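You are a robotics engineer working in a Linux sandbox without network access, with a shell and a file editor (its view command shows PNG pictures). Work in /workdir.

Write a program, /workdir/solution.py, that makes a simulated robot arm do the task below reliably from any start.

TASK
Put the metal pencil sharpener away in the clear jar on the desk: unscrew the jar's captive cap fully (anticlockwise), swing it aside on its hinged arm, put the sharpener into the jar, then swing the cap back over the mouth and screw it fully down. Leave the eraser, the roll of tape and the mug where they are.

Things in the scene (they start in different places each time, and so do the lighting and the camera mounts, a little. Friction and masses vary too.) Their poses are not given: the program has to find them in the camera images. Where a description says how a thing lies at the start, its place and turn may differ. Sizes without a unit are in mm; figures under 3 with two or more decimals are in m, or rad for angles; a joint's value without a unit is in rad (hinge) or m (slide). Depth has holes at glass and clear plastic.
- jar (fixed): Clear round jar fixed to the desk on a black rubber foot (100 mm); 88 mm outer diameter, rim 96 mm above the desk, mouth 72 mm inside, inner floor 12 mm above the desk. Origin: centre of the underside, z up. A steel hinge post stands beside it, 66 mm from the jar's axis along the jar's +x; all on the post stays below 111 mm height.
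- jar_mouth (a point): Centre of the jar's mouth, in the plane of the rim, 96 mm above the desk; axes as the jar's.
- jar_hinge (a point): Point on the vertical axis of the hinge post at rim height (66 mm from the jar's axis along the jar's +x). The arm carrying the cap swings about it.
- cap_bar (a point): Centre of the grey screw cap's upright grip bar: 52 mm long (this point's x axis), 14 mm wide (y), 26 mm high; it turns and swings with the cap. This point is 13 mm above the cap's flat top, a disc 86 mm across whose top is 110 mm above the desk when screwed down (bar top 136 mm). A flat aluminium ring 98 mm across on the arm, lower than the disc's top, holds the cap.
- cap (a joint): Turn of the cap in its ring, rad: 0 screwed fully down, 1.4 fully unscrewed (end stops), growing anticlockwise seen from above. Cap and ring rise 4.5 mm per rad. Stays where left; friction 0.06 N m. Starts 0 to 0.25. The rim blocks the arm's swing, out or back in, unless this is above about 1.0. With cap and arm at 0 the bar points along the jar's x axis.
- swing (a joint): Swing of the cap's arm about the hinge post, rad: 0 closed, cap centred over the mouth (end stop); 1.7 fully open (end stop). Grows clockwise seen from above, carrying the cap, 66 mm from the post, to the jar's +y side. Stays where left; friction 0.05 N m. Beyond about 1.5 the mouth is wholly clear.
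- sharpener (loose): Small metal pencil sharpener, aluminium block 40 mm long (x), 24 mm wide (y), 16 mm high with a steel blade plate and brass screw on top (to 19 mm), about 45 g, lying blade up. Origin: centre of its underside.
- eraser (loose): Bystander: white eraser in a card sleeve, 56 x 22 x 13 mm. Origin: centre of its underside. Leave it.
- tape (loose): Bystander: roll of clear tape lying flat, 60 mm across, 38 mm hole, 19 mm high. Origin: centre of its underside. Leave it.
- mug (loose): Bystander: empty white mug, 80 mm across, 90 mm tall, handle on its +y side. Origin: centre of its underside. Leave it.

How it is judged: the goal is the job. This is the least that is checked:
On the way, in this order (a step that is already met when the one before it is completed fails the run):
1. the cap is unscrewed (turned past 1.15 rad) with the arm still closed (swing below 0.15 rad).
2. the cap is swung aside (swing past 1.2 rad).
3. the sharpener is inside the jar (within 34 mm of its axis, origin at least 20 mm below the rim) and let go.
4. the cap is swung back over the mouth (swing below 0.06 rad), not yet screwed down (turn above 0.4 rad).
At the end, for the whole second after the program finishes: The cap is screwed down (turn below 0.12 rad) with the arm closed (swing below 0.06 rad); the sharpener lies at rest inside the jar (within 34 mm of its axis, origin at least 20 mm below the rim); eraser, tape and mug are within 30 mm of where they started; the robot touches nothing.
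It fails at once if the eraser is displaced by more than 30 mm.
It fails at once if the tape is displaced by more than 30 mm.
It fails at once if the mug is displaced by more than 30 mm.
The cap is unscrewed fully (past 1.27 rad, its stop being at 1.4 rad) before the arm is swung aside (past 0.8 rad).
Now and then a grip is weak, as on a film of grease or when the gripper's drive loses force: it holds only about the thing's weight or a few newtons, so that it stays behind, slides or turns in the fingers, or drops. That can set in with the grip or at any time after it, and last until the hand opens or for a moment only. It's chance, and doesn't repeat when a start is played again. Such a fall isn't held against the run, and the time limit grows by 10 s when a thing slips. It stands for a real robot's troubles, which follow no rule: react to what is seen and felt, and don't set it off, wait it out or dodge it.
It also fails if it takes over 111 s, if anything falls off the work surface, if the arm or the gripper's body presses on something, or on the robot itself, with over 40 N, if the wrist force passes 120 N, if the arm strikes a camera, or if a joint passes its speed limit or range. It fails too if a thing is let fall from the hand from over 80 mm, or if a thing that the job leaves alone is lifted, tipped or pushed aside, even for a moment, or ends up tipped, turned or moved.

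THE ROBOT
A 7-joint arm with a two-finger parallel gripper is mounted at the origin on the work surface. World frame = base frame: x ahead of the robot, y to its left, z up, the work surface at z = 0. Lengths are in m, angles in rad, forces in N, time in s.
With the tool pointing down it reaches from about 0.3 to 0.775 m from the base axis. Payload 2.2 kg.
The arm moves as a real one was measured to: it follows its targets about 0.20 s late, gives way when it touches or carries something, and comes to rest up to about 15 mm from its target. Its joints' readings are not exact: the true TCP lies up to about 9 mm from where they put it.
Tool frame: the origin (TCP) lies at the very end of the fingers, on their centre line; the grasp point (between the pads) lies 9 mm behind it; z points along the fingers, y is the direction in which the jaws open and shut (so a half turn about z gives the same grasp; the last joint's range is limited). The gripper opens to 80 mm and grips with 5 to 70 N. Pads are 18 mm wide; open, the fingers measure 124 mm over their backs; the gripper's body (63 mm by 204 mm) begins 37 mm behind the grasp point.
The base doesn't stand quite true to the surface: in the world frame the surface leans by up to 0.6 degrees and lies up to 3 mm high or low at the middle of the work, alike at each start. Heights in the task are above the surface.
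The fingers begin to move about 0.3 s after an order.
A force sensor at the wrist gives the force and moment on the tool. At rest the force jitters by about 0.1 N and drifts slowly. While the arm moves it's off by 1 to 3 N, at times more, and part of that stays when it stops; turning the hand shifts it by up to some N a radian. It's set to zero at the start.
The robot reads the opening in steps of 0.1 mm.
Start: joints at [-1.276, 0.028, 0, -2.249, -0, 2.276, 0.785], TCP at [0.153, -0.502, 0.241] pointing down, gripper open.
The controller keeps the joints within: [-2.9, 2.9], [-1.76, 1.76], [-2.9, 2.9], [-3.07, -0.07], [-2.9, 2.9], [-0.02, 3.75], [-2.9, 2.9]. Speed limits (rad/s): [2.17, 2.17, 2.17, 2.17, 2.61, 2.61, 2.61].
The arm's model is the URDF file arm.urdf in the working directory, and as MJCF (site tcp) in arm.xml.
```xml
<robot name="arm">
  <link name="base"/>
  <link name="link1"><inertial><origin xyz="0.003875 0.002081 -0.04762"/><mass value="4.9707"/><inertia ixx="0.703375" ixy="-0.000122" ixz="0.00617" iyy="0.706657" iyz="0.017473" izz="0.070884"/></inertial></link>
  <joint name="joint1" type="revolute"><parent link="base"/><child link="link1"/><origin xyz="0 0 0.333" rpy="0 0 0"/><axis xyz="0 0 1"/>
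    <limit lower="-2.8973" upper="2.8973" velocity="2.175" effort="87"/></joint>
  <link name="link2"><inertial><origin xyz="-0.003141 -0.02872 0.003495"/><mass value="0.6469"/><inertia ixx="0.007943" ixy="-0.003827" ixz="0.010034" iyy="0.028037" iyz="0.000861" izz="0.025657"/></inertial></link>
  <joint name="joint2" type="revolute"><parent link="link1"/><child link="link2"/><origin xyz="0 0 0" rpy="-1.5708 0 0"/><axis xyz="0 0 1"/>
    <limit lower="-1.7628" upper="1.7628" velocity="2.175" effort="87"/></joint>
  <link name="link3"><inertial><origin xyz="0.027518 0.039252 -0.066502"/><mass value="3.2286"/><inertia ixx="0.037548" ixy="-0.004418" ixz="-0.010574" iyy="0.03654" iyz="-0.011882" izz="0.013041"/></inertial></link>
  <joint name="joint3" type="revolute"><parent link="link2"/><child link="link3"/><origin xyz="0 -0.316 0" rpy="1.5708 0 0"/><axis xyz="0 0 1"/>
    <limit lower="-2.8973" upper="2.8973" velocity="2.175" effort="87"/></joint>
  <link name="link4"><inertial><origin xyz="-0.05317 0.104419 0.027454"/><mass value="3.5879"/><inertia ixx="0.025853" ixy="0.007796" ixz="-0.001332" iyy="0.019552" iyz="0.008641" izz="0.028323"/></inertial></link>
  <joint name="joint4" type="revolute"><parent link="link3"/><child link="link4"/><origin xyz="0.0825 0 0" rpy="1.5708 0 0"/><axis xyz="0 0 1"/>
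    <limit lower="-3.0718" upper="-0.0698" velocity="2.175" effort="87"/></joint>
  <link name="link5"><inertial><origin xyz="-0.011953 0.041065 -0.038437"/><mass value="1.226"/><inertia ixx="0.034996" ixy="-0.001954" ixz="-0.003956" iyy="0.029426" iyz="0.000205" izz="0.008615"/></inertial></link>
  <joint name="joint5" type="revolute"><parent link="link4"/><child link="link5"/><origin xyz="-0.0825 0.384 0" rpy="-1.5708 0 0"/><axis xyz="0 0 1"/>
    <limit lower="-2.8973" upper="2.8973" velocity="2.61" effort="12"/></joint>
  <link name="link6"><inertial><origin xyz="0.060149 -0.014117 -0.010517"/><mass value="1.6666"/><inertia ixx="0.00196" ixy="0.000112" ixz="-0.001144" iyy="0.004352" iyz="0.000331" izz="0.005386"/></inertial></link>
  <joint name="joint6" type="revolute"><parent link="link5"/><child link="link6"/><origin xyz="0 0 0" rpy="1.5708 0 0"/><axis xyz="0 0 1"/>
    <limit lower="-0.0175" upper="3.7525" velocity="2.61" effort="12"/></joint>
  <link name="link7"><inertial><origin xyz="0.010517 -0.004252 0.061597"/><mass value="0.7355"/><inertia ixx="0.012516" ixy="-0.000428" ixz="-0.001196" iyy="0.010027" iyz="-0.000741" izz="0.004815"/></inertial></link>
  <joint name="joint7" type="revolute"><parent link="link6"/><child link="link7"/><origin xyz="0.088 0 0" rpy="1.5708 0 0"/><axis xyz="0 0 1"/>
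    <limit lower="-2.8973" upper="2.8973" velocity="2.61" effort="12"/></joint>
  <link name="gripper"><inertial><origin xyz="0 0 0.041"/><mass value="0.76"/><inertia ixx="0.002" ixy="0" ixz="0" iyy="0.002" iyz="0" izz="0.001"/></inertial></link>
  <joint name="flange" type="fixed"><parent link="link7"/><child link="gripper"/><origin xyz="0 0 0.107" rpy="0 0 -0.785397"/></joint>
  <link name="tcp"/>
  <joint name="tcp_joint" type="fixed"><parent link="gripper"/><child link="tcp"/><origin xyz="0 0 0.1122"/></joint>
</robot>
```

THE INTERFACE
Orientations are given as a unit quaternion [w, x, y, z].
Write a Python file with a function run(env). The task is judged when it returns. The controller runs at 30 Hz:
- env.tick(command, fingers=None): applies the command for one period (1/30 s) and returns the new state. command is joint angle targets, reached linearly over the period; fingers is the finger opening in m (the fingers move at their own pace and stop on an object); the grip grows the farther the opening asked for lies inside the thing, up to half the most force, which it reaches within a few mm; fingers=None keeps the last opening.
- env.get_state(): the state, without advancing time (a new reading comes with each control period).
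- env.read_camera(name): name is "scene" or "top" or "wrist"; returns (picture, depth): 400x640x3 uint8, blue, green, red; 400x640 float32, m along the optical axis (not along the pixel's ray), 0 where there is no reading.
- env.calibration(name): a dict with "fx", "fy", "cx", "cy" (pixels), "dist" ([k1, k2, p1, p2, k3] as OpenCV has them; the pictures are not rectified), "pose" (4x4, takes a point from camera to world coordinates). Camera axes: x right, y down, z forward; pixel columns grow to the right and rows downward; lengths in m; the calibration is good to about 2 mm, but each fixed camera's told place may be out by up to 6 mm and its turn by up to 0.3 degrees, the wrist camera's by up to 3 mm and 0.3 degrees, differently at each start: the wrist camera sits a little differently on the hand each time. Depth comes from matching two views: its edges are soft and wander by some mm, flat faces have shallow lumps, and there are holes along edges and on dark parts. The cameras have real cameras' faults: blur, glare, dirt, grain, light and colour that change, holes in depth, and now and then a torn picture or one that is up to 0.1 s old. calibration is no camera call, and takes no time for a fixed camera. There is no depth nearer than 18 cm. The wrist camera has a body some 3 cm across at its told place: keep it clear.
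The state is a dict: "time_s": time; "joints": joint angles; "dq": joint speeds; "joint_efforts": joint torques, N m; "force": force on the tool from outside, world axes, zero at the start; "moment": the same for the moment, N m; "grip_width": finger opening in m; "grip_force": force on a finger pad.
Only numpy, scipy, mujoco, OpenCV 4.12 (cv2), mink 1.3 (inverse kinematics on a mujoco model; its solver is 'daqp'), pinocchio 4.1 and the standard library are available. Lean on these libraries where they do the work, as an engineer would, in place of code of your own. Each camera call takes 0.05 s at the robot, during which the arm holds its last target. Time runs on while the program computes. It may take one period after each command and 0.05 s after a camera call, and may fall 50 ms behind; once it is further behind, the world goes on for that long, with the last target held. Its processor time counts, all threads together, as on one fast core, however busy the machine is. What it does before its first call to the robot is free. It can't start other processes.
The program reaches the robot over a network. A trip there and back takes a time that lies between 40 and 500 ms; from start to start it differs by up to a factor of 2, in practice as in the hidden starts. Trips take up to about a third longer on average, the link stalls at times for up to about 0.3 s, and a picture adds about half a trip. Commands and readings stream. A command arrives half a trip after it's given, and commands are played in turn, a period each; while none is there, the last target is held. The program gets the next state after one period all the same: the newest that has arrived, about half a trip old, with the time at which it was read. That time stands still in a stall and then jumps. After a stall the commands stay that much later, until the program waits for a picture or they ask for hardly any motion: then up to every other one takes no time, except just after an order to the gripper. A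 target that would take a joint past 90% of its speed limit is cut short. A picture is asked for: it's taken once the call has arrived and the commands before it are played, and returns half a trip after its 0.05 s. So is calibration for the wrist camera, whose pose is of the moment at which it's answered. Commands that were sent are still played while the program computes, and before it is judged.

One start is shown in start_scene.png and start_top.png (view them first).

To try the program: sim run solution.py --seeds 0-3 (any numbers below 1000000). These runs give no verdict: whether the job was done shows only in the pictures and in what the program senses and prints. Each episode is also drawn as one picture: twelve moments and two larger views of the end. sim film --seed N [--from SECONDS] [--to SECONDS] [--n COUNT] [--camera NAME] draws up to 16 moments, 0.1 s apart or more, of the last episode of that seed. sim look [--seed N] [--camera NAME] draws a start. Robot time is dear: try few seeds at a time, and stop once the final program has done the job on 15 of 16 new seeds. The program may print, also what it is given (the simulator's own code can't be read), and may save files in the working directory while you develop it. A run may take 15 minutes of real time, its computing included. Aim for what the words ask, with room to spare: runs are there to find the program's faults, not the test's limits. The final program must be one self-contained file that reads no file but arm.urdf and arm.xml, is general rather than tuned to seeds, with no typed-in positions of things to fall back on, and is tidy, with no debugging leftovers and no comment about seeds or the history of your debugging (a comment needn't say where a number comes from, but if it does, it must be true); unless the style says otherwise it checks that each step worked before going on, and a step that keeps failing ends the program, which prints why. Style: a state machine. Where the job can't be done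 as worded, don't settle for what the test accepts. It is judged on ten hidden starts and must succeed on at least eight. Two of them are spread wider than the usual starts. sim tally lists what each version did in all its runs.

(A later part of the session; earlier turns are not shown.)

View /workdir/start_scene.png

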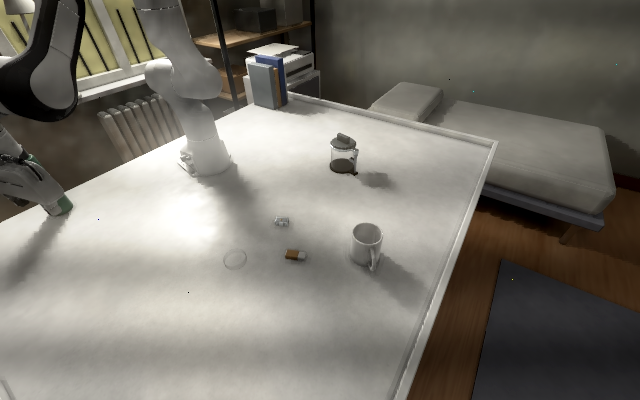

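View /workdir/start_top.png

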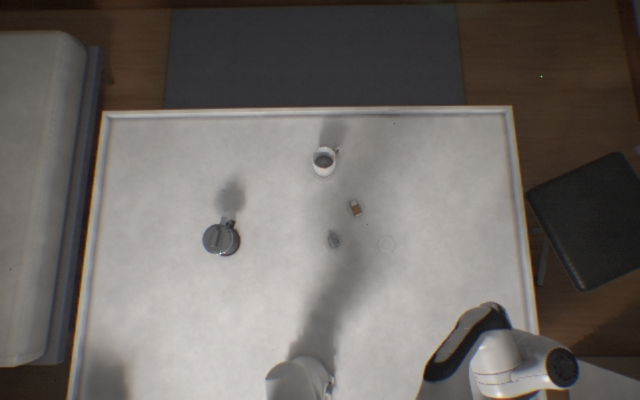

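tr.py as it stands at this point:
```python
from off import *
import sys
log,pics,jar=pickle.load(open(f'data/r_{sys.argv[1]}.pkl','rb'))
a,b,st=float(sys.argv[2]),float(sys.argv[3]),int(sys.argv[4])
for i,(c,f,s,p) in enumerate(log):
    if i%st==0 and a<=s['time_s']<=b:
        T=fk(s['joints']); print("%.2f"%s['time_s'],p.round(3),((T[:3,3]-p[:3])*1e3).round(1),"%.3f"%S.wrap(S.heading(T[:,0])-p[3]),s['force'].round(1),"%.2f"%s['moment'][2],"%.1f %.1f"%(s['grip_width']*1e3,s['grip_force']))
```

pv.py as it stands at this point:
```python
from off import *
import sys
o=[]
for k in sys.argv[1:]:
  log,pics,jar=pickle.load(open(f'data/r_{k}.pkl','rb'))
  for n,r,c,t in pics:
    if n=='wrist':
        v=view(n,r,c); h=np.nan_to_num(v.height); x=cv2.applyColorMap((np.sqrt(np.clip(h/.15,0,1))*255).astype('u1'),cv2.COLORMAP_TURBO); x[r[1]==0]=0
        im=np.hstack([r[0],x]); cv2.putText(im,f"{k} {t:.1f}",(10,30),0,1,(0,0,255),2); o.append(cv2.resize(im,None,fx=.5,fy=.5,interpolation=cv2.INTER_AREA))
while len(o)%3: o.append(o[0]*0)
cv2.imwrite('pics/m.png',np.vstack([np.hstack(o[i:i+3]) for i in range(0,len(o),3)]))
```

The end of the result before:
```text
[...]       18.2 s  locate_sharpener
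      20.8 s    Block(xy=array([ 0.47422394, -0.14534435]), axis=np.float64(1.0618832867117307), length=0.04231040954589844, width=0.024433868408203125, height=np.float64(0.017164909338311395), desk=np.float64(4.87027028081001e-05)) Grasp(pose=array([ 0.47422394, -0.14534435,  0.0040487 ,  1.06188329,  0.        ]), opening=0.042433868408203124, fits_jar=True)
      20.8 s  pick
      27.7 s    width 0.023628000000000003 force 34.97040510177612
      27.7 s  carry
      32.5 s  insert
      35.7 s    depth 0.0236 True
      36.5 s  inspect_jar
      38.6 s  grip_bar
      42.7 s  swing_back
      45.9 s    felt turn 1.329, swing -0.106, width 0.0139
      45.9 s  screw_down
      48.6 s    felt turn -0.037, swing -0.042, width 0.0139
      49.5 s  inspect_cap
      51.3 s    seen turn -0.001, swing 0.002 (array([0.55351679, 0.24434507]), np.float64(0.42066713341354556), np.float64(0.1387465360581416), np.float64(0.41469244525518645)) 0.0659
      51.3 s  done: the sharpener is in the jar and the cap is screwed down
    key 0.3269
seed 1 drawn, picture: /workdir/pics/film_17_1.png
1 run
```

```bash
cd /workdir; python tr.py 0.3269 7 17 5;python tr.py 0.3269 21 50 6; python pv.py 0.3269
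```

View /workdir/pics/film_17_1.png

View /workdir/pics/m.png

```text
7.11 [0.554 0.244 0.147 0.488 0.   ] [ 1.3 -0.6 16.8] -0.000 [0.4 8.3 0.1] 0.13 45.0 0.0
7.28 [0.554 0.244 0.13  0.488 0.   ] [ 1.1 -0.6 32.4] -0.000 [0.6 7.6 0.3] 0.13 45.0 0.0
7.44 [0.554 0.244 0.121 0.488 0.   ] [ 0.3 -1.  28.9] -0.000 [0.3 8.4 1.2] 0.13 45.0 0.0
7.61 [0.554 0.244 0.121 0.488 0.   ] [-0.7 -1.4 10.7] -0.000 [ 0.1  8.  -0.8] 0.13 45.0 0.0
7.78 [0.554 0.244 0.121 0.488 0.   ] [-1.  -1.5 -2.1] 0.000 [ 0.4  7.8 -0.1] 0.14 45.0 0.0
7.94 [0.554 0.244 0.121 0.488 0.   ] [-1.  -1.5 -4.3] 0.000 [0.6 8.  0.4] 0.13 45.0 0.0
8.11 [0.554 0.244 0.121 0.488 0.   ] [-0.9 -1.5 -4.2] 0.000 [0.5 8.  0. ] 0.13 45.0 0.0
8.28 [0.554 0.244 0.121 0.488 0.   ] [-0.8 -1.4 -4.1] 0.000 [-0.1  8.  -0.4] 0.13 45.0 0.0
8.44 [0.554 0.244 0.121 0.488 0.   ] [ 1.1 -0.5 -1.3] -0.000 [ 0.3  8.2 -0.1] 0.13 45.0 0.0
8.61 [0.554 0.244 0.121 0.488 0.   ] [ 2.  -0.   0.1] -0.000 [0.4 8.2 0.1] 0.13 45.0 0.0
8.78 [0.554 0.244 0.121 0.488 0.   ] [ 2.  -0.   0.1] -0.000 [ 0.2  8.1 -0.1] 0.13 45.0 0.0
8.94 [0.554 0.244 0.121 0.488 0.   ] [ 2.  -0.   0.1] -0.000 [0.2 8.  0.1] 0.14 45.0 0.0
9.11 [0.554 0.244 0.121 0.488 0.   ] [ 2.  -0.   0.1] -0.000 [ 0.4  8.  -0. ] 0.13 40.9 0.0
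9.28 [0.554 0.244 0.121 0.488 0.   ] [ 1.9 -0.   0.1] -0.000 [ 0.3  8.2 -0. ] 0.13 25.2 0.0
9.44 [0.554 0.244 0.121 0.488 0.   ] [ 2.  -0.2  0.2] -0.000 [0.1 7.9 0.3] 0.15 13.9 34.8
9.61 [0.554 0.244 0.121 0.488 0.   ] [ 2.  -0.2  0.2] -0.000 [0.3 7.8 0.2] 0.14 13.9 34.8
9.78 [0.554 0.244 0.121 0.493 0.   ] [ 2.  -0.2  0.1] -0.005 [0.3 7.8 0.3] 0.13 13.9 34.8
9.94 [0.554 0.244 0.121 0.525 0.   ] [ 2.  -0.1 -0. ] -0.037 [0.3 7.8 0.2] 0.14 13.9 34.8
10.11 [0.554 0.244 0.122 0.598 0.   ] [ 2.  -0.2 -0.3] -0.105 [0.3 7.6 0.6] 0.06 13.9 34.9
10.28 [0.554 0.244 0.122 0.716 0.   ] [ 1.9 -0.1 -0.7] -0.193 [0.4 7.2 0.5] 0.05 13.9 34.9
10.44 [0.554 0.244 0.123 0.873 0.   ] [ 1.9  0.1 -1.1] -0.282 [-0.2  7.9  1.1] 0.06 13.9 34.9
10.61 [0.554 0.244 0.124 1.058 0.   ] [ 1.8  0.2 -1.4] -0.355 [-0.2  8.1  0. ] 0.05 13.9 34.9
10.78 [0.554 0.244 0.125 1.255 0.   ] [ 1.7  0.3 -1.6] -0.402 [-2.2  9.3  0.3] 0.06 13.9 34.9
10.94 [0.554 0.243 0.125 1.447 0.   ] [ 1.6  0.4 -1.6] -0.415 [-2.5  9.5  1.4] 0.06 13.9 34.9
11.11 [0.554 0.243 0.126 1.617 0.   ] [ 1.5  0.2 -1.5] -0.392 [-4.3  8.5  1. ] 0.06 13.9 34.9
11.28 [0.554 0.243 0.127 1.752 0.   ] [ 1.5  0.1 -1.2] -0.337 [-4.9  9.2  0.6] 0.06 13.9 34.9
11.44 [0.554 0.243 0.127 1.843 0.   ] [ 1.4 -0.  -0.8] -0.258 [-6.3  7.4  0.1] 0.06 13.9 34.9
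11.61 [0.554 0.243 0.127 1.89  0.   ] [ 1.3 -0.1 -0.4] -0.168 [-7.6  7.9  0.4] 0.05 13.9 34.9
11.78 [0.554 0.243 0.127 1.904 0.   ] [ 1.2 -0.1  0. ] -0.084 [-7.5  7.8  0.6] 0.05 13.9 34.9
11.94 [0.554 0.243 0.127 1.904 0.   ] [ 1.6 -1.1  0.1] -0.040 [-7.2  7.1  0.3] -0.40 13.9 35.2
12.11 [0.554 0.243 0.127 1.904 0.   ] [ 1.6 -1.3  0.1] -0.030 [-7.3  6.8  0.1] -0.52 14.0 35.4
12.28 [0.554 0.243 0.127 1.904 0.   ] [ 1.6 -1.3  0.1] -0.028 [-7.1  6.8  0.2] -0.54 14.0 35.4
12.44 [0.554 0.243 0.127 1.902 0.   ] [ 1.7 -1.4  0.1] -0.026 [-7.1  6.8  0.3] -0.53 14.0 35.4
12.61 [0.554 0.244 0.127 1.883 0.   ] [ 2.2 -2.4  0.1] -0.007 [-7.2  6.9  0.3] -0.54 14.0 35.4
12.78 [0.552 0.247 0.127 1.833 0.   ] [ 3.4 -5.1  0.1] 0.041 [-7.3  6.9  0.4] -0.50 14.0 35.4
12.94 [0.55  0.252 0.127 1.744 0.   ] [ 5.1 -9.6  0.2] 0.115 [-6.3  6.9  0.5] -0.32 13.9 35.1
13.11 [0.549 0.259 0.127 1.616 0.   ] [  6.4 -15.7   0.2] 0.204 [-5.3  7.5  0.2] 0.07 13.9 34.9
13.28 [0.548 0.269 0.127 1.452 0.   ] [  5.8 -20.7   0.4] 0.292 [-4.   7.5 -0.5] 0.08 13.9 34.9
13.44 [0.548 0.28  0.127 1.261 0.   ] [  3.2 -24.5   0.5] 0.363 [-4.7  6.7 -1.1] 0.09 13.9 34.9
13.61 [0.551 0.293 0.127 1.062 0.   ] [ -1.  -27.    0.5] 0.406 [-2.5  7.2 -1.1] 0.13 13.9 34.9
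13.78 [0.557 0.305 0.127 0.858 0.   ] [ -5.9 -27.3   0.6] 0.428 [-0.4  8.  -1.1] 0.19 13.9 34.8
13.94 [0.565 0.316 0.127 0.661 0.   ] [-10.5 -25.5   0.7] 0.429 [ 0.4  8.6 -1.5] 0.20 13.9 34.8
14.10 [0.573 0.323 0.127 0.482 0.   ] [-14.3 -23.3   0.7] 0.415 [ 1.3  7.7 -0.9] 0.20 13.9 34.9
14.28 [0.581 0.329 0.127 0.332 0.   ] [-15.7 -19.    0.8] 0.359 [ 1.6  6.5 -0.3] 0.20 13.9 34.9
14.44 [0.588 0.332 0.127 0.217 0.   ] [-15.  -14.8   0.8] 0.295 [ 1.5  6.9 -1.7] 0.20 13.9 34.9
14.61 [0.593 0.334 0.127 0.14  0.   ] [-12.2 -11.    0.8] 0.219 [ 2.1  6.7 -0.5] 0.18 13.9 34.8
14.78 [0.595 0.335 0.127 0.098 0.   ] [-8.  -8.   0.8] 0.141 [ 2.6  5.8 -0.8] 0.17 13.9 34.8
14.94 [0.596 0.335 0.127 0.085 0.   ] [-3.9 -5.9  0.7] 0.072 [ 1.7  4.2 -0.4] 0.16 13.9 34.8
15.11 [0.596 0.335 0.127 0.084 0.   ] [-0.9 -4.8  0.7] 0.025 [1.8 3.8 0.3] 0.13 13.9 34.8
15.28 [0.596 0.335 0.127 0.084 0.   ] [ 0.3 -4.4  0.7] 0.006 [1.6 4.3 0. ] 0.12 13.9 34.9
15.44 [0.596 0.335 0.127 0.084 0.   ] [ 0.7 -4.3  0.6] 0.000 [1.8 3.9 0.5] 0.13 13.9 34.9
15.61 [ 0.597  0.331  0.128  0.084 -0.005] [ 0.  0. -0.] -0.000 [1.8 4.  0.2] 0.13 13.9 34.9
15.78 [ 0.597  0.331  0.128  0.084 -0.005] [ 0.1 -0.1  0. ] -0.001 [1.3 5.1 0.1] 0.12 13.9 34.9
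15.94 [ 0.597  0.331  0.128  0.084 -0.005] [ 0.1 -0.1 -0. ] -0.001 [1.1 5.3 0.5] 0.11 13.9 34.9
16.11 [ 0.597  0.331  0.128  0.084 -0.005] [ 0.1 -0.1 -0. ] -0.001 [ 1.6  6.  -0. ] 0.11 20.7 0.0
16.27 [ 0.597  0.331  0.128  0.084 -0.005] [ 0.1 -0.1 -0. ] -0.001 [ 1.7  6.3 -0. ] 0.11 37.0 0.0
16.44 [ 0.597  0.331  0.13   0.084 -0.005] [ 0.1 -0.1 -2.2] -0.001 [ 1.6  6.4 -0.1] 0.10 44.7 0.0
16.61 [ 0.597  0.331  0.168  0.084 -0.005] [  0.1  -0.1 -40.7] -0.001 [ 1.5  6.4 -0.1] 0.11 45.0 0.0
16.77 [ 0.597  0.331  0.19   0.084 -0.005] [  0.1  -0.1 -60.1] -0.001 [ 1.6  6.2 -1.8] 0.11 45.0 0.0
16.94 [0.593 0.331 0.195 0.114 0.026] [  6.1   1.1 -39.3] -0.031 [2.5 6.4 0.6] 0.11 45.0 0.0
21.39 [ 0.442 -0.108  0.248 -0.262  0.335] [0.2 0.8 0.9] 0.003 [0.5 4.9 1.6] 0.09 80.0 0.0
21.59 [ 0.445 -0.112  0.243 -0.148  0.306] [-2.6  4.   5.9] -0.111 [0.7 5.  1.6] 0.09 80.0 0.0
21.78 [ 0.452 -0.12   0.231  0.142  0.233] [-9.6 12.2 17.5] -0.378 [0.6 5.3 1.6] 0.07 78.8 0.0
21.99 [ 0.461 -0.13   0.214  0.527  0.135] [-18.4  20.6  28.5] -0.598 [-0.2  5.7  1.9] 0.09 60.2 0.0
22.19 [ 0.469 -0.14   0.199  0.863  0.05 ] [-22.9  19.8  32.8] -0.618 [0.1 7.3 0.8] 0.11 43.6 0.0
22.39 [ 0.474 -0.145  0.191  1.037  0.006] [-16.7  13.4  25.9] -0.430 [-0.4  8.1  0.5] 0.15 42.5 0.0
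22.59 [ 0.474 -0.145  0.19   1.062  0.   ] [-5.9  5.6 10.5] -0.168 [-0.1  9.7  0.9] 0.16 42.4 0.0
22.79 [ 0.474 -0.145  0.174  1.062  0.   ] [ 0.6  1.3 16.5] -0.036 [-2.1  9.4 -0.1] 0.16 42.4 0.0
22.99 [ 0.474 -0.145  0.125  1.062  0.   ] [ 1.7  0.7 62. ] -0.007 [-1.8  9.4  1. ] 0.15 42.4 0.0
23.19 [ 0.474 -0.145  0.076  1.062  0.   ] [ 1.4  0.7 91.9] -0.003 [-1.3  9.   1.3] 0.14 42.4 0.0
23.39 [ 0.474 -0.145  0.06   1.062  0.   ] [ 0.2  0.9 60. ] -0.002 [-2.8  9.2  0.6] 0.14 42.4 0.0
23.59 [ 0.474 -0.145  0.06   1.062  0.   ] [-1.8  1.4 12.5] -0.001 [-3.   9.1 -0.4] 0.14 42.4 0.0
23.79 [ 0.474 -0.145  0.06   1.062  0.   ] [ 0.1  0.8 -3.9] -0.001 [-2.2  9.1 -0.3] 0.13 42.4 0.0
23.99 [ 0.474 -0.145  0.06   1.062  0.   ] [ 3.8 -0.2 -2.4] -0.001 [-2.   9.9  0.3] 0.15 42.4 0.0
24.19 [ 0.474 -0.145  0.06   1.062  0.   ] [ 4.4 -0.3 -2.1] -0.001 [-2.4  9.3  0.1] 0.15 42.4 0.0
24.39 [ 0.474 -0.145  0.06   1.062  0.   ] [ 3.4  0.1 -1.6] -0.001 [-2.5  9.1 -0.2] 0.15 42.4 0.0
24.59 [ 0.474 -0.145  0.06   1.062  0.   ] [1.8 0.7 0.6] -0.000 [-2.3  9.2 -0.1] 0.14 42.4 0.0
24.79 [ 0.474 -0.145  0.057  1.062  0.   ] [1.3 0.9 4. ] -0.000 [-2.1  9.4  0. ] 0.14 42.4 0.0
24.99 [ 0.474 -0.145  0.037  1.062  0.   ] [ 1.1  1.  24.6] -0.000 [-2.2  9.5 -0.1] 0.13 42.4 0.0
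25.19 [ 0.474 -0.145  0.034  1.062  0.   ] [ 1.4  0.9 22.3] -0.000 [-1.6  9.   0.9] 0.14 42.4 0.0
25.39 [ 0.474 -0.145  0.034  1.062  0.   ] [-0.3  1.4  5.9] -0.000 [-3.   9.5 -0.3] 0.14 42.4 0.0
25.59 [ 0.474 -0.145  0.034  1.062  0.   ] [ 0.5  1.1 -0.2] -0.000 [-2.3  9.4 -0.1] 0.14 42.4 0.0
25.79 [ 0.474 -0.145  0.032  1.062  0.   ] [2.1 0.6 2.8] -0.000 [-2.2  9.3 -0. ] 0.15 42.4 0.0
25.99 [ 0.474 -0.145  0.016  1.062  0.   ] [ 2.3  0.6 18.7] -0.000 [-2.2  9.4  0.2] 0.14 42.4 0.0
26.19 [ 0.474 -0.145  0.004  1.062  0.   ] [ 1.9  0.7 27.2] -0.000 [-2.2  9.3  0.6] 0.14 42.4 0.0
26.39 [ 0.474 -0.145  0.004  1.062  0.   ] [ 0.3  1.1 13.5] -0.000 [-2.7  9.1 -0.4] 0.14 42.4 0.0
26.59 [ 0.474 -0.145  0.004  1.062  0.   ] [-0.   1.2  1.7] -0.000 [-2.6  9.8 -0.8] 0.14 42.4 0.0
26.79 [ 0.474 -0.145  0.004  1.062  0.   ] [1.5 0.7 0.4] -0.000 [-2.4  9.3  0.4] 0.14 42.4 0.0
26.99 [ 0.474 -0.145  0.004  1.062  0.   ] [2.3 0.5 0.8] -0.000 [-2.2  9.5  0.1] 0.14 42.4 0.0
27.19 [ 0.474 -0.145  0.004  1.062  0.   ] [2.3 0.5 0.8] -0.000 [-2.3  9.4  0.2] 0.14 42.4 0.0
27.39 [ 0.474 -0.145  0.004  1.062  0.   ] [2.3 0.5 0.8] -0.000 [-2.4  9.3  0.1] 0.14 29.2 0.0
27.59 [ 0.474 -0.145  0.004  1.062  0.   ] [2.3 0.5 0.8] -0.000 [-2.2  9.2 -0.3] 0.14 23.6 35.0
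27.79 [ 0.474 -0.145  0.005  1.062  0.   ] [ 2.3  0.5 -0.1] -0.000 [-2.2  9.3 -0.2] 0.14 23.6 35.0
27.99 [ 0.474 -0.145  0.015  1.062  0.   ] [  2.3   0.5 -10.3] -0.000 [-2.2  9.3 -0.2] 0.14 23.6 35.0
28.19 [ 0.474 -0.145  0.04   1.062  0.   ] [  1.6   0.7 -33.4] -0.000 [-2.4  9.5 -0.8] 0.14 23.6 35.0
28.39 [ 0.474 -0.145  0.074  1.062  0.   ] [  2.6   0.5 -57.3] -0.000 [-2.2  8.8 -0.9] 0.13 23.6 35.0
28.59 [ 0.474 -0.145  0.111  1.062  0.   ] [  4.9  -0.2 -67.8] -0.000 [-2.4  9.  -0.4] 0.14 23.6 35.0
28.79 [ 0.474 -0.145  0.14   1.062  0.   ] [  6.5  -0.6 -59.5] -0.000 [-1.7  9.9  0.3] 0.14 23.6 35.0
28.99 [ 0.474 -0.145  0.155  1.062  0.   ] [  6.8  -0.6 -36.3] 0.000 [-1.9  9.3  0.4] 0.15 23.6 35.0
29.19 [ 0.474 -0.145  0.157  1.062  0.   ] [  6.   -0.3 -10.9] 0.000 [-3.   9.7  0.1] 0.14 23.6 35.0
29.38 [ 0.474 -0.145  0.157  1.062  0.   ] [ 5.2 -0.   1.7] 0.000 [-2.4  9.6  0.2] 0.14 23.6 35.0
29.59 [ 0.475 -0.142  0.157  1.059  0.   ] [ 4.2 -3.3  3.3] 0.003 [-2.   9.3 -0.3] 0.14 23.6 35.0
29.79 [ 0.479 -0.123  0.157  1.042  0.   ] [  0.  -22.3   3.1] 0.020 [-2.1  9.2 -0.1] 0.14 23.6 35.0
29.99 [ 0.487 -0.082  0.157  1.007  0.   ] [-10.4 -56.7   0.3] 0.048 [-1.9  8.7 -0.6] 0.15 23.6 35.0
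30.19 [ 0.499 -0.022  0.157  0.955  0.   ] [-17.8 -91.6  -0.6] 0.080 [-3.9  8.8 -1. ] 0.14 23.6 35.0
30.39 [0.514 0.049 0.157 0.893 0.   ] [ -22.2 -113.9    0.1] 0.104 [-1.6  9.4 -0.6] 0.14 23.6 35.0
30.58 [0.528 0.121 0.157 0.831 0.   ] [ -25.7 -121.7    1.9] 0.117 [-0.6  8.5  0.5] 0.14 23.6 35.0
30.79 [0.541 0.181 0.157 0.779 0.   ] [ -26.  -105.9    3.9] 0.107 [-2.9  7.9  1.5] 0.13 23.6 35.0
30.99 [0.549 0.222 0.157 0.744 0.   ] [-23.3 -78.5   5. ] 0.084 [-0.1  8.1 -0.7] 0.14 23.6 35.0
31.19 [0.553 0.241 0.157 0.727 0.   ] [-17.3 -43.3   4.6] 0.053 [-0.5 10.2 -0.2] 0.14 23.6 35.0
31.39 [0.554 0.244 0.157 0.724 0.   ] [ -9.8 -12.5   2.8] 0.023 [-1.1 10.1  0.5] 0.14 23.6 35.0
31.59 [0.554 0.244 0.157 0.724 0.   ] [-4.3  0.8  0.7] 0.008 [-0.4  9.5 -0.7] 0.14 23.6 35.0
31.79 [0.554 0.244 0.157 0.724 0.   ] [-1.7  1.6 -0.3] 0.003 [-0.6  8.6 -0.1] 0.14 23.6 35.0
31.99 [0.554 0.244 0.157 0.724 0.   ] [-1.2  1.4 -0.1] 0.002 [-0.8  8.8 -0.3] 0.14 23.6 35.0
32.19 [0.554 0.244 0.157 0.724 0.   ] [-0.8  0.6 -0. ] 0.002 [-0.8  8.8 -0.3] 0.14 23.6 35.0
32.38 [0.554 0.244 0.157 0.724 0.   ] [ 0.3 -1.2  0.1] 0.000 [-0.6  8.8 -0.4] 0.14 23.6 35.0
32.59 [0.554 0.244 0.155 0.724 0.   ] [ 0.3 -1.2  2.1] 0.000 [-0.8  8.8 -0.5] 0.14 23.6 35.0
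32.79 [0.554 0.244 0.139 0.724 0.   ] [ 0.3 -1.1 18.2] 0.000 [-0.9  8.9 -0.1] 0.14 23.6 35.0
32.99 [0.554 0.244 0.119 0.724 0.   ] [ 0.1 -1.1 34.1] 0.000 [-1.3  9.1  0.9] 0.14 23.6 35.0
33.19 [0.554 0.244 0.114 0.724 0.   ] [-1.  -1.6 22.6] 0.000 [-0.5  8.7 -0.1] 0.14 23.6 35.0
33.39 [0.554 0.244 0.114 0.724 0.   ] [-1.8 -2.   2.9] 0.000 [-0.7  8.8 -1.8] 0.13 23.6 35.0
33.59 [0.554 0.244 0.114 0.724 0.   ] [-2.  -2.2 -2.9] 0.000 [-0.9  8.9 -0.4] 0.13 23.6 35.0
33.79 [0.554 0.244 0.114 0.724 0.   ] [-1.8 -2.1 -2.8] 0.000 [-0.5  8.8 -0.3] 0.14 23.6 35.0
33.99 [0.554 0.244 0.114 0.724 0.   ] [-1.1 -1.7 -2. ] 0.000 [-0.5  8.2 -0.2] 0.14 23.6 35.0
34.19 [0.554 0.244 0.114 0.724 0.   ] [ 1.  -0.4  0.9] 0.001 [-0.7  8.7 -0.4] 0.13 23.6 35.0
34.39 [0.554 0.244 0.113 0.724 0.   ] [ 1.2 -0.2  2.1] 0.001 [-0.7  8.7 -0.3] 0.13 23.6 35.0
34.59 [0.554 0.244 0.105 0.724 0.   ] [ 1.2 -0.2 10.1] 0.001 [-0.6  8.7 -0.2] 0.14 23.6 35.0
34.79 [0.554 0.244 0.091 0.724 0.   ] [ 1.5 -0.1 23. ] 0.001 [-0.8  8.6  0.1] 0.14 23.6 35.0
34.99 [0.554 0.244 0.079 0.724 0.   ] [ 1.6 -0.  26.3] 0.001 [-0.7  8.   0.4] 0.13 23.6 35.0
35.19 [0.554 0.244 0.075 0.724 0.   ] [ 1.  -0.3 14.7] 0.001 [-0.6  8.3 -0.8] 0.14 23.6 35.0
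35.39 [0.554 0.244 0.075 0.724 0.   ] [ 0.2 -0.7  2.6] 0.001 [-0.3  9.2 -0.9] 0.14 23.6 35.0
35.59 [0.554 0.244 0.075 0.724 0.   ] [ 0.7 -0.5 -0.1] 0.001 [-0.7  8.8 -0.4] 0.14 23.6 35.0
35.79 [0.554 0.244 0.075 0.724 0.   ] [ 1.6 -0.1  0.7] 0.001 [-0.7  8.7 -0.1] 0.14 23.6 35.0
35.99 [0.554 0.244 0.075 0.724 0.   ] [ 1.7 -0.1  0.7] 0.001 [-0.7  8.7 -0.1] 0.14 23.6 35.0
36.19 [0.554 0.244 0.075 0.724 0.   ] [ 1.7 -0.1  0.8] 0.001 [-0.9  8.8  0.3] 0.13 25.3 0.0
36.39 [0.554 0.244 0.075 0.724 0.   ] [2.1 0.1 1.1] 0.001 [-0.6  8.6  0.4] 0.14 31.5 0.0
36.59 [0.554 0.244 0.079 0.724 0.   ] [ 2.1  0.1 -3.5] 0.001 [-0.8  8.7  0.1] 0.14 31.7 0.0
36.79 [0.554 0.244 0.118 0.724 0.   ] [  2.    0.1 -42.5] 0.001 [-0.8  8.7 -0.3] 0.13 31.7 0.0
36.99 [0.554 0.244 0.171 0.724 0.   ] [  1.6  -0.1 -85.6] 0.001 [-0.9  8.7 -0.9] 0.13 31.7 0.0
37.19 [0.554 0.244 0.19  0.724 0.   ] [  4.4   1.1 -62.8] 0.001 [-0.4  9.3 -0.7] 0.13 31.7 0.0
37.39 [0.55  0.244 0.196 0.692 0.035] [ 10.    2.1 -14.6] 0.033 [-0.  11.4  2.4] 0.14 31.7 0.0
37.59 [0.531 0.242 0.225 0.541 0.2  ] [ 27.    3.3 -24.8] 0.180 [-0.3  9.5  1.2] 0.15 31.7 0.0
37.79 [0.516 0.241 0.247 0.424 0.328] [ 39.5   6.8 -45.1] 0.227 [ 0.3  8.7 -1. ] 0.15 31.7 0.0
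37.99 [0.515 0.241 0.249 0.415 0.337] [ 29.6   7.5 -21. ] 0.098 [-1.1  8.1  0.4] 0.12 31.7 0.0
38.19 [0.515 0.241 0.249 0.415 0.337] [7.8 4.4 1.3] 0.023 [-1.2  7.5  1. ] 0.13 31.7 0.0
38.39 [0.515 0.241 0.249 0.415 0.337] [-0.7  0.5  4.3] 0.007 [-1.   6.9  1.9] 0.12 31.7 0.0
38.59 [0.515 0.241 0.249 0.415 0.337] [-1.5 -0.5  2.9] 0.004 [-0.6  7.2  1.5] 0.13 31.7 0.0
39.24 [0.523 0.25  0.241 0.38  0.302] [ -9.7 -10.2  10.8] 0.039 [-0.7  7.3  1.7] 0.13 31.7 0.0
39.44 [0.562 0.296 0.203 0.21  0.137] [-48.3 -56.   47.8] 0.205 [-1.3  6.9  1.6] 0.14 31.7 0.0
39.64 [0.592 0.332 0.174 0.077 0.009] [-71.4 -78.5  67.4] 0.254 [-0.8  5.5  2. ] 0.09 38.5 0.0
39.84 [0.594 0.334 0.172 0.068 0.   ] [-53.2 -44.   33.4] 0.105 [-0.2  7.8  1. ] 0.10 44.9 0.0
40.04 [0.594 0.334 0.172 0.068 0.   ] [-16.1  -9.3   1.1] 0.021 [ 3.3  6.1 -1.7] 0.10 45.0 0.0
40.24 [0.594 0.334 0.172 0.068 0.   ] [-1.4 -1.5 -3.6] 0.005 [2.5 7.1 0.1] 0.11 45.0 0.0
40.44 [0.594 0.334 0.172 0.068 0.   ] [ 0.8 -0.3  0.2] 0.002 [1.6 6.5 0.3] 0.11 45.0 0.0
40.64 [0.594 0.334 0.168 0.068 0.   ] [ 1.  -0.2  4.4] 0.002 [1.8 6.3 0.1] 0.11 45.0 0.0
40.84 [0.594 0.334 0.149 0.068 0.   ] [ 1.  -0.1 23.2] 0.002 [1.8 6.6 0.4] 0.11 45.0 0.0
41.04 [0.594 0.334 0.13  0.068 0.   ] [ 0.3 -0.5 36.5] 0.002 [1.9 6.7 1.2] 0.11 45.0 0.0
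41.24 [0.594 0.334 0.127 0.068 0.   ] [-0.8 -1.1 20.4] 0.002 [ 1.9  5.9 -0.1] 0.12 45.0 0.0
41.44 [0.594 0.334 0.127 0.068 0.   ] [-1.2 -1.4  1.7] 0.002 [1.6 6.2 0.3] 0.11 45.0 0.0
41.63 [0.594 0.334 0.127 0.068 0.   ] [-1.2 -1.3 -1.7] 0.002 [1.9 6.3 0.3] 0.10 45.0 0.0
41.84 [0.594 0.334 0.127 0.068 0.   ] [-1.  -1.2 -1.6] 0.002 [1.7 6.3 0.2] 0.10 45.0 0.0
42.04 [0.594 0.334 0.127 0.068 0.   ] [-1.  -1.2 -1.6] 0.002 [1.6 6.5 0.4] 0.10 45.0 0.0
42.24 [0.594 0.334 0.127 0.068 0.   ] [-1.  -1.2 -1.6] 0.002 [1.6 6.4 0.2] 0.11 38.0 0.0
42.44 [0.594 0.334 0.127 0.068 0.   ] [-1.  -1.3 -1.6] 0.001 [ 3.7  1.1 -2. ] 0.20 18.5 4.1
42.64 [0.594 0.334 0.127 0.068 0.   ] [ 0.  -3.6 -1.9] -0.004 [ 1.4  4.4 -0. ] 0.12 13.9 35.0
42.84 [0.594 0.334 0.127 0.07  0.   ] [ 0.2 -3.6 -2. ] -0.006 [1.4 4.9 0.2] 0.10 13.9 35.0
43.04 [0.593 0.334 0.127 0.095 0.   ] [ 1.7 -3.1 -2. ] -0.031 [1.4 4.7 0.2] 0.10 13.9 35.0
43.24 [0.588 0.332 0.127 0.167 0.   ] [ 6.  -1.5 -1.8] -0.096 [ 1.1  4.7 -0.6] 0.04 13.9 35.0
43.44 [0.581 0.329 0.127 0.293 0.   ] [12.6  1.8 -1.7] -0.185 [ 1.6  5.9 -0.6] 0.04 13.9 35.0
43.64 [0.571 0.322 0.127 0.471 0.   ] [18.8  7.  -1.6] -0.280 [2.  5.9 0.4] 0.04 13.9 35.0
43.84 [0.561 0.312 0.127 0.691 0.   ] [22.2 13.9 -1.5] -0.361 [ 1.2  7.9 -0.4] 0.05 13.9 35.0
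44.04 [0.553 0.298 0.127 0.935 0.   ] [20.4 20.7 -1.6] -0.420 [-0.4  7.7  0.5] -0.01 13.9 35.0
44.24 [0.549 0.283 0.127 1.182 0.   ] [14.9 25.3 -1.6] -0.444 [-2.5  8.3  0.3] -0.03 13.9 35.0
44.44 [0.548 0.268 0.127 1.411 0.   ] [ 7.7 26.2 -1.6] -0.430 [-2.4  8.2 -0.3] 0.01 13.9 35.0
44.64 [0.55  0.255 0.127 1.605 0.   ] [ 1.2 23.1 -1.7] -0.381 [-4.1 10.  -0.6] 0.05 13.9 35.0
44.84 [0.553 0.246 0.127 1.75  0.   ] [-2.5 17.2 -1.8] -0.303 [-4.   9.2 -1.8] 0.08 13.9 35.0
45.04 [0.555 0.241 0.127 1.839 0.   ] [-3.2 10.5 -1.9] -0.210 [-5.1  9.1 -2.2] 0.08 13.9 35.0
45.24 [0.556 0.239 0.127 1.878 0.   ] [-1.6  4.5 -2. ] -0.117 [-8.9  7.8 -0.7] 0.07 13.9 35.0
45.44 [0.557 0.238 0.127 1.884 0.   ] [ 0.1  0.3 -2. ] -0.047 [-9.1  8.6 -0.6] -0.11 13.9 35.0
45.64 [0.557 0.238 0.127 1.884 0.   ] [ 0.3 -0.2 -2. ] -0.027 [-7.7  8.1 -1.3] -0.42 13.9 35.2
45.84 [0.557 0.238 0.127 1.884 0.   ] [ 0.3 -0.2 -2. ] -0.025 [-7.9  8.  -1.2] -0.46 13.9 35.2
46.04 [0.557 0.238 0.127 1.881 0.   ] [ 0.3 -0.2 -2. ] -0.022 [-7.8  8.  -1.2] -0.46 13.9 35.2
46.24 [0.557 0.238 0.127 1.845 0.   ] [ 0.4 -0.3 -1.8] 0.015 [-7.9  8.1 -1.2] -0.46 13.9 35.2
46.44 [0.556 0.238 0.126 1.745 0.   ] [ 0.4 -0.3 -1.4] 0.106 [-8.7  9.5 -1.2] -0.27 13.9 35.1
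46.64 [0.556 0.239 0.126 1.578 0.   ] [ 0.   0.6 -0.6] 0.234 [-9.6  8.4 -1.4] 0.20 13.9 35.0
46.84 [0.556 0.239 0.125 1.359 0.   ] [-0.1  0.3 -0.2] 0.347 [-9.4  8.5 -0.9] 0.21 13.9 35.0
47.04 [0.556 0.239 0.124 1.122 0.   ] [-0.4 -0.   0.1] 0.407 [-8.3  9.4 -0.7] 0.22 13.9 35.0
47.24 [0.556 0.24  0.123 0.887 0.   ] [-0.8 -0.4  0.1] 0.421 [-5.2  9.9 -0.7] 0.22 13.9 35.0
47.44 [0.556 0.24  0.122 0.684 0.   ] [-1.2 -0.5 -0.1] 0.389 [-3.2  9.4 -1. ] 0.22 13.9 35.0
47.64 [0.555 0.24  0.121 0.536 0.   ] [-1.6 -0.4 -0.5] 0.312 [-2.3  9.3 -1.6] 0.21 13.9 35.0
47.84 [0.555 0.241 0.121 0.452 0.   ] [-1.9 -0.2 -1. ] 0.206 [-1.2  9.  -1.3] 0.21 13.9 35.0
48.04 [0.555 0.241 0.121 0.425 0.   ] [-2.   0.1 -1.5] 0.101 [-0.3  8.8 -1.4] 0.19 13.9 35.0
48.24 [0.555 0.241 0.121 0.424 0.   ] [-2.1  0.2 -1.8] 0.031 [-0.4  8.5 -1.7] 0.19 13.9 35.0
48.44 [0.555 0.241 0.121 0.424 0.   ] [-2.1  0.3 -1.9] 0.008 [-0.5  8.7 -1.6] 0.20 13.9 35.0
48.64 [ 0.553  0.241  0.119  0.428 -0.007] [ 0. -0. -0.] -0.000 [-0.3  8.6 -1.8] 0.20 13.9 35.0
48.84 [ 0.553  0.241  0.119  0.428 -0.007] [-0. -0. -0.] -0.001 [-0.4  8.8 -1.6] 0.19 13.9 35.0
49.04 [ 0.553  0.241  0.119  0.428 -0.007] [-0.  0. -0.] -0.001 [-0.2  8.5 -1.7] 0.19 13.9 35.0
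49.24 [ 0.553  0.241  0.119  0.428 -0.007] [ 0. -0.  0.] -0.001 [0.9 7.7 0.6] 0.13 23.9 0.0
49.44 [ 0.553  0.241  0.119  0.428 -0.007] [ 0. -0.  0.] -0.001 [ 0.6  7.8 -0. ] 0.12 42.6 0.0
49.64 [ 0.553  0.241  0.136  0.428 -0.007] [  0.   -0.  -17.6] -0.001 [0.6 7.6 0.4] 0.12 45.0 0.0
49.84 [ 0.553  0.241  0.185  0.428 -0.007] [ -0.   -0.4 -65.4] 0.000 [ 0.7  7.5 -0.8] 0.13 45.0 0.0
```

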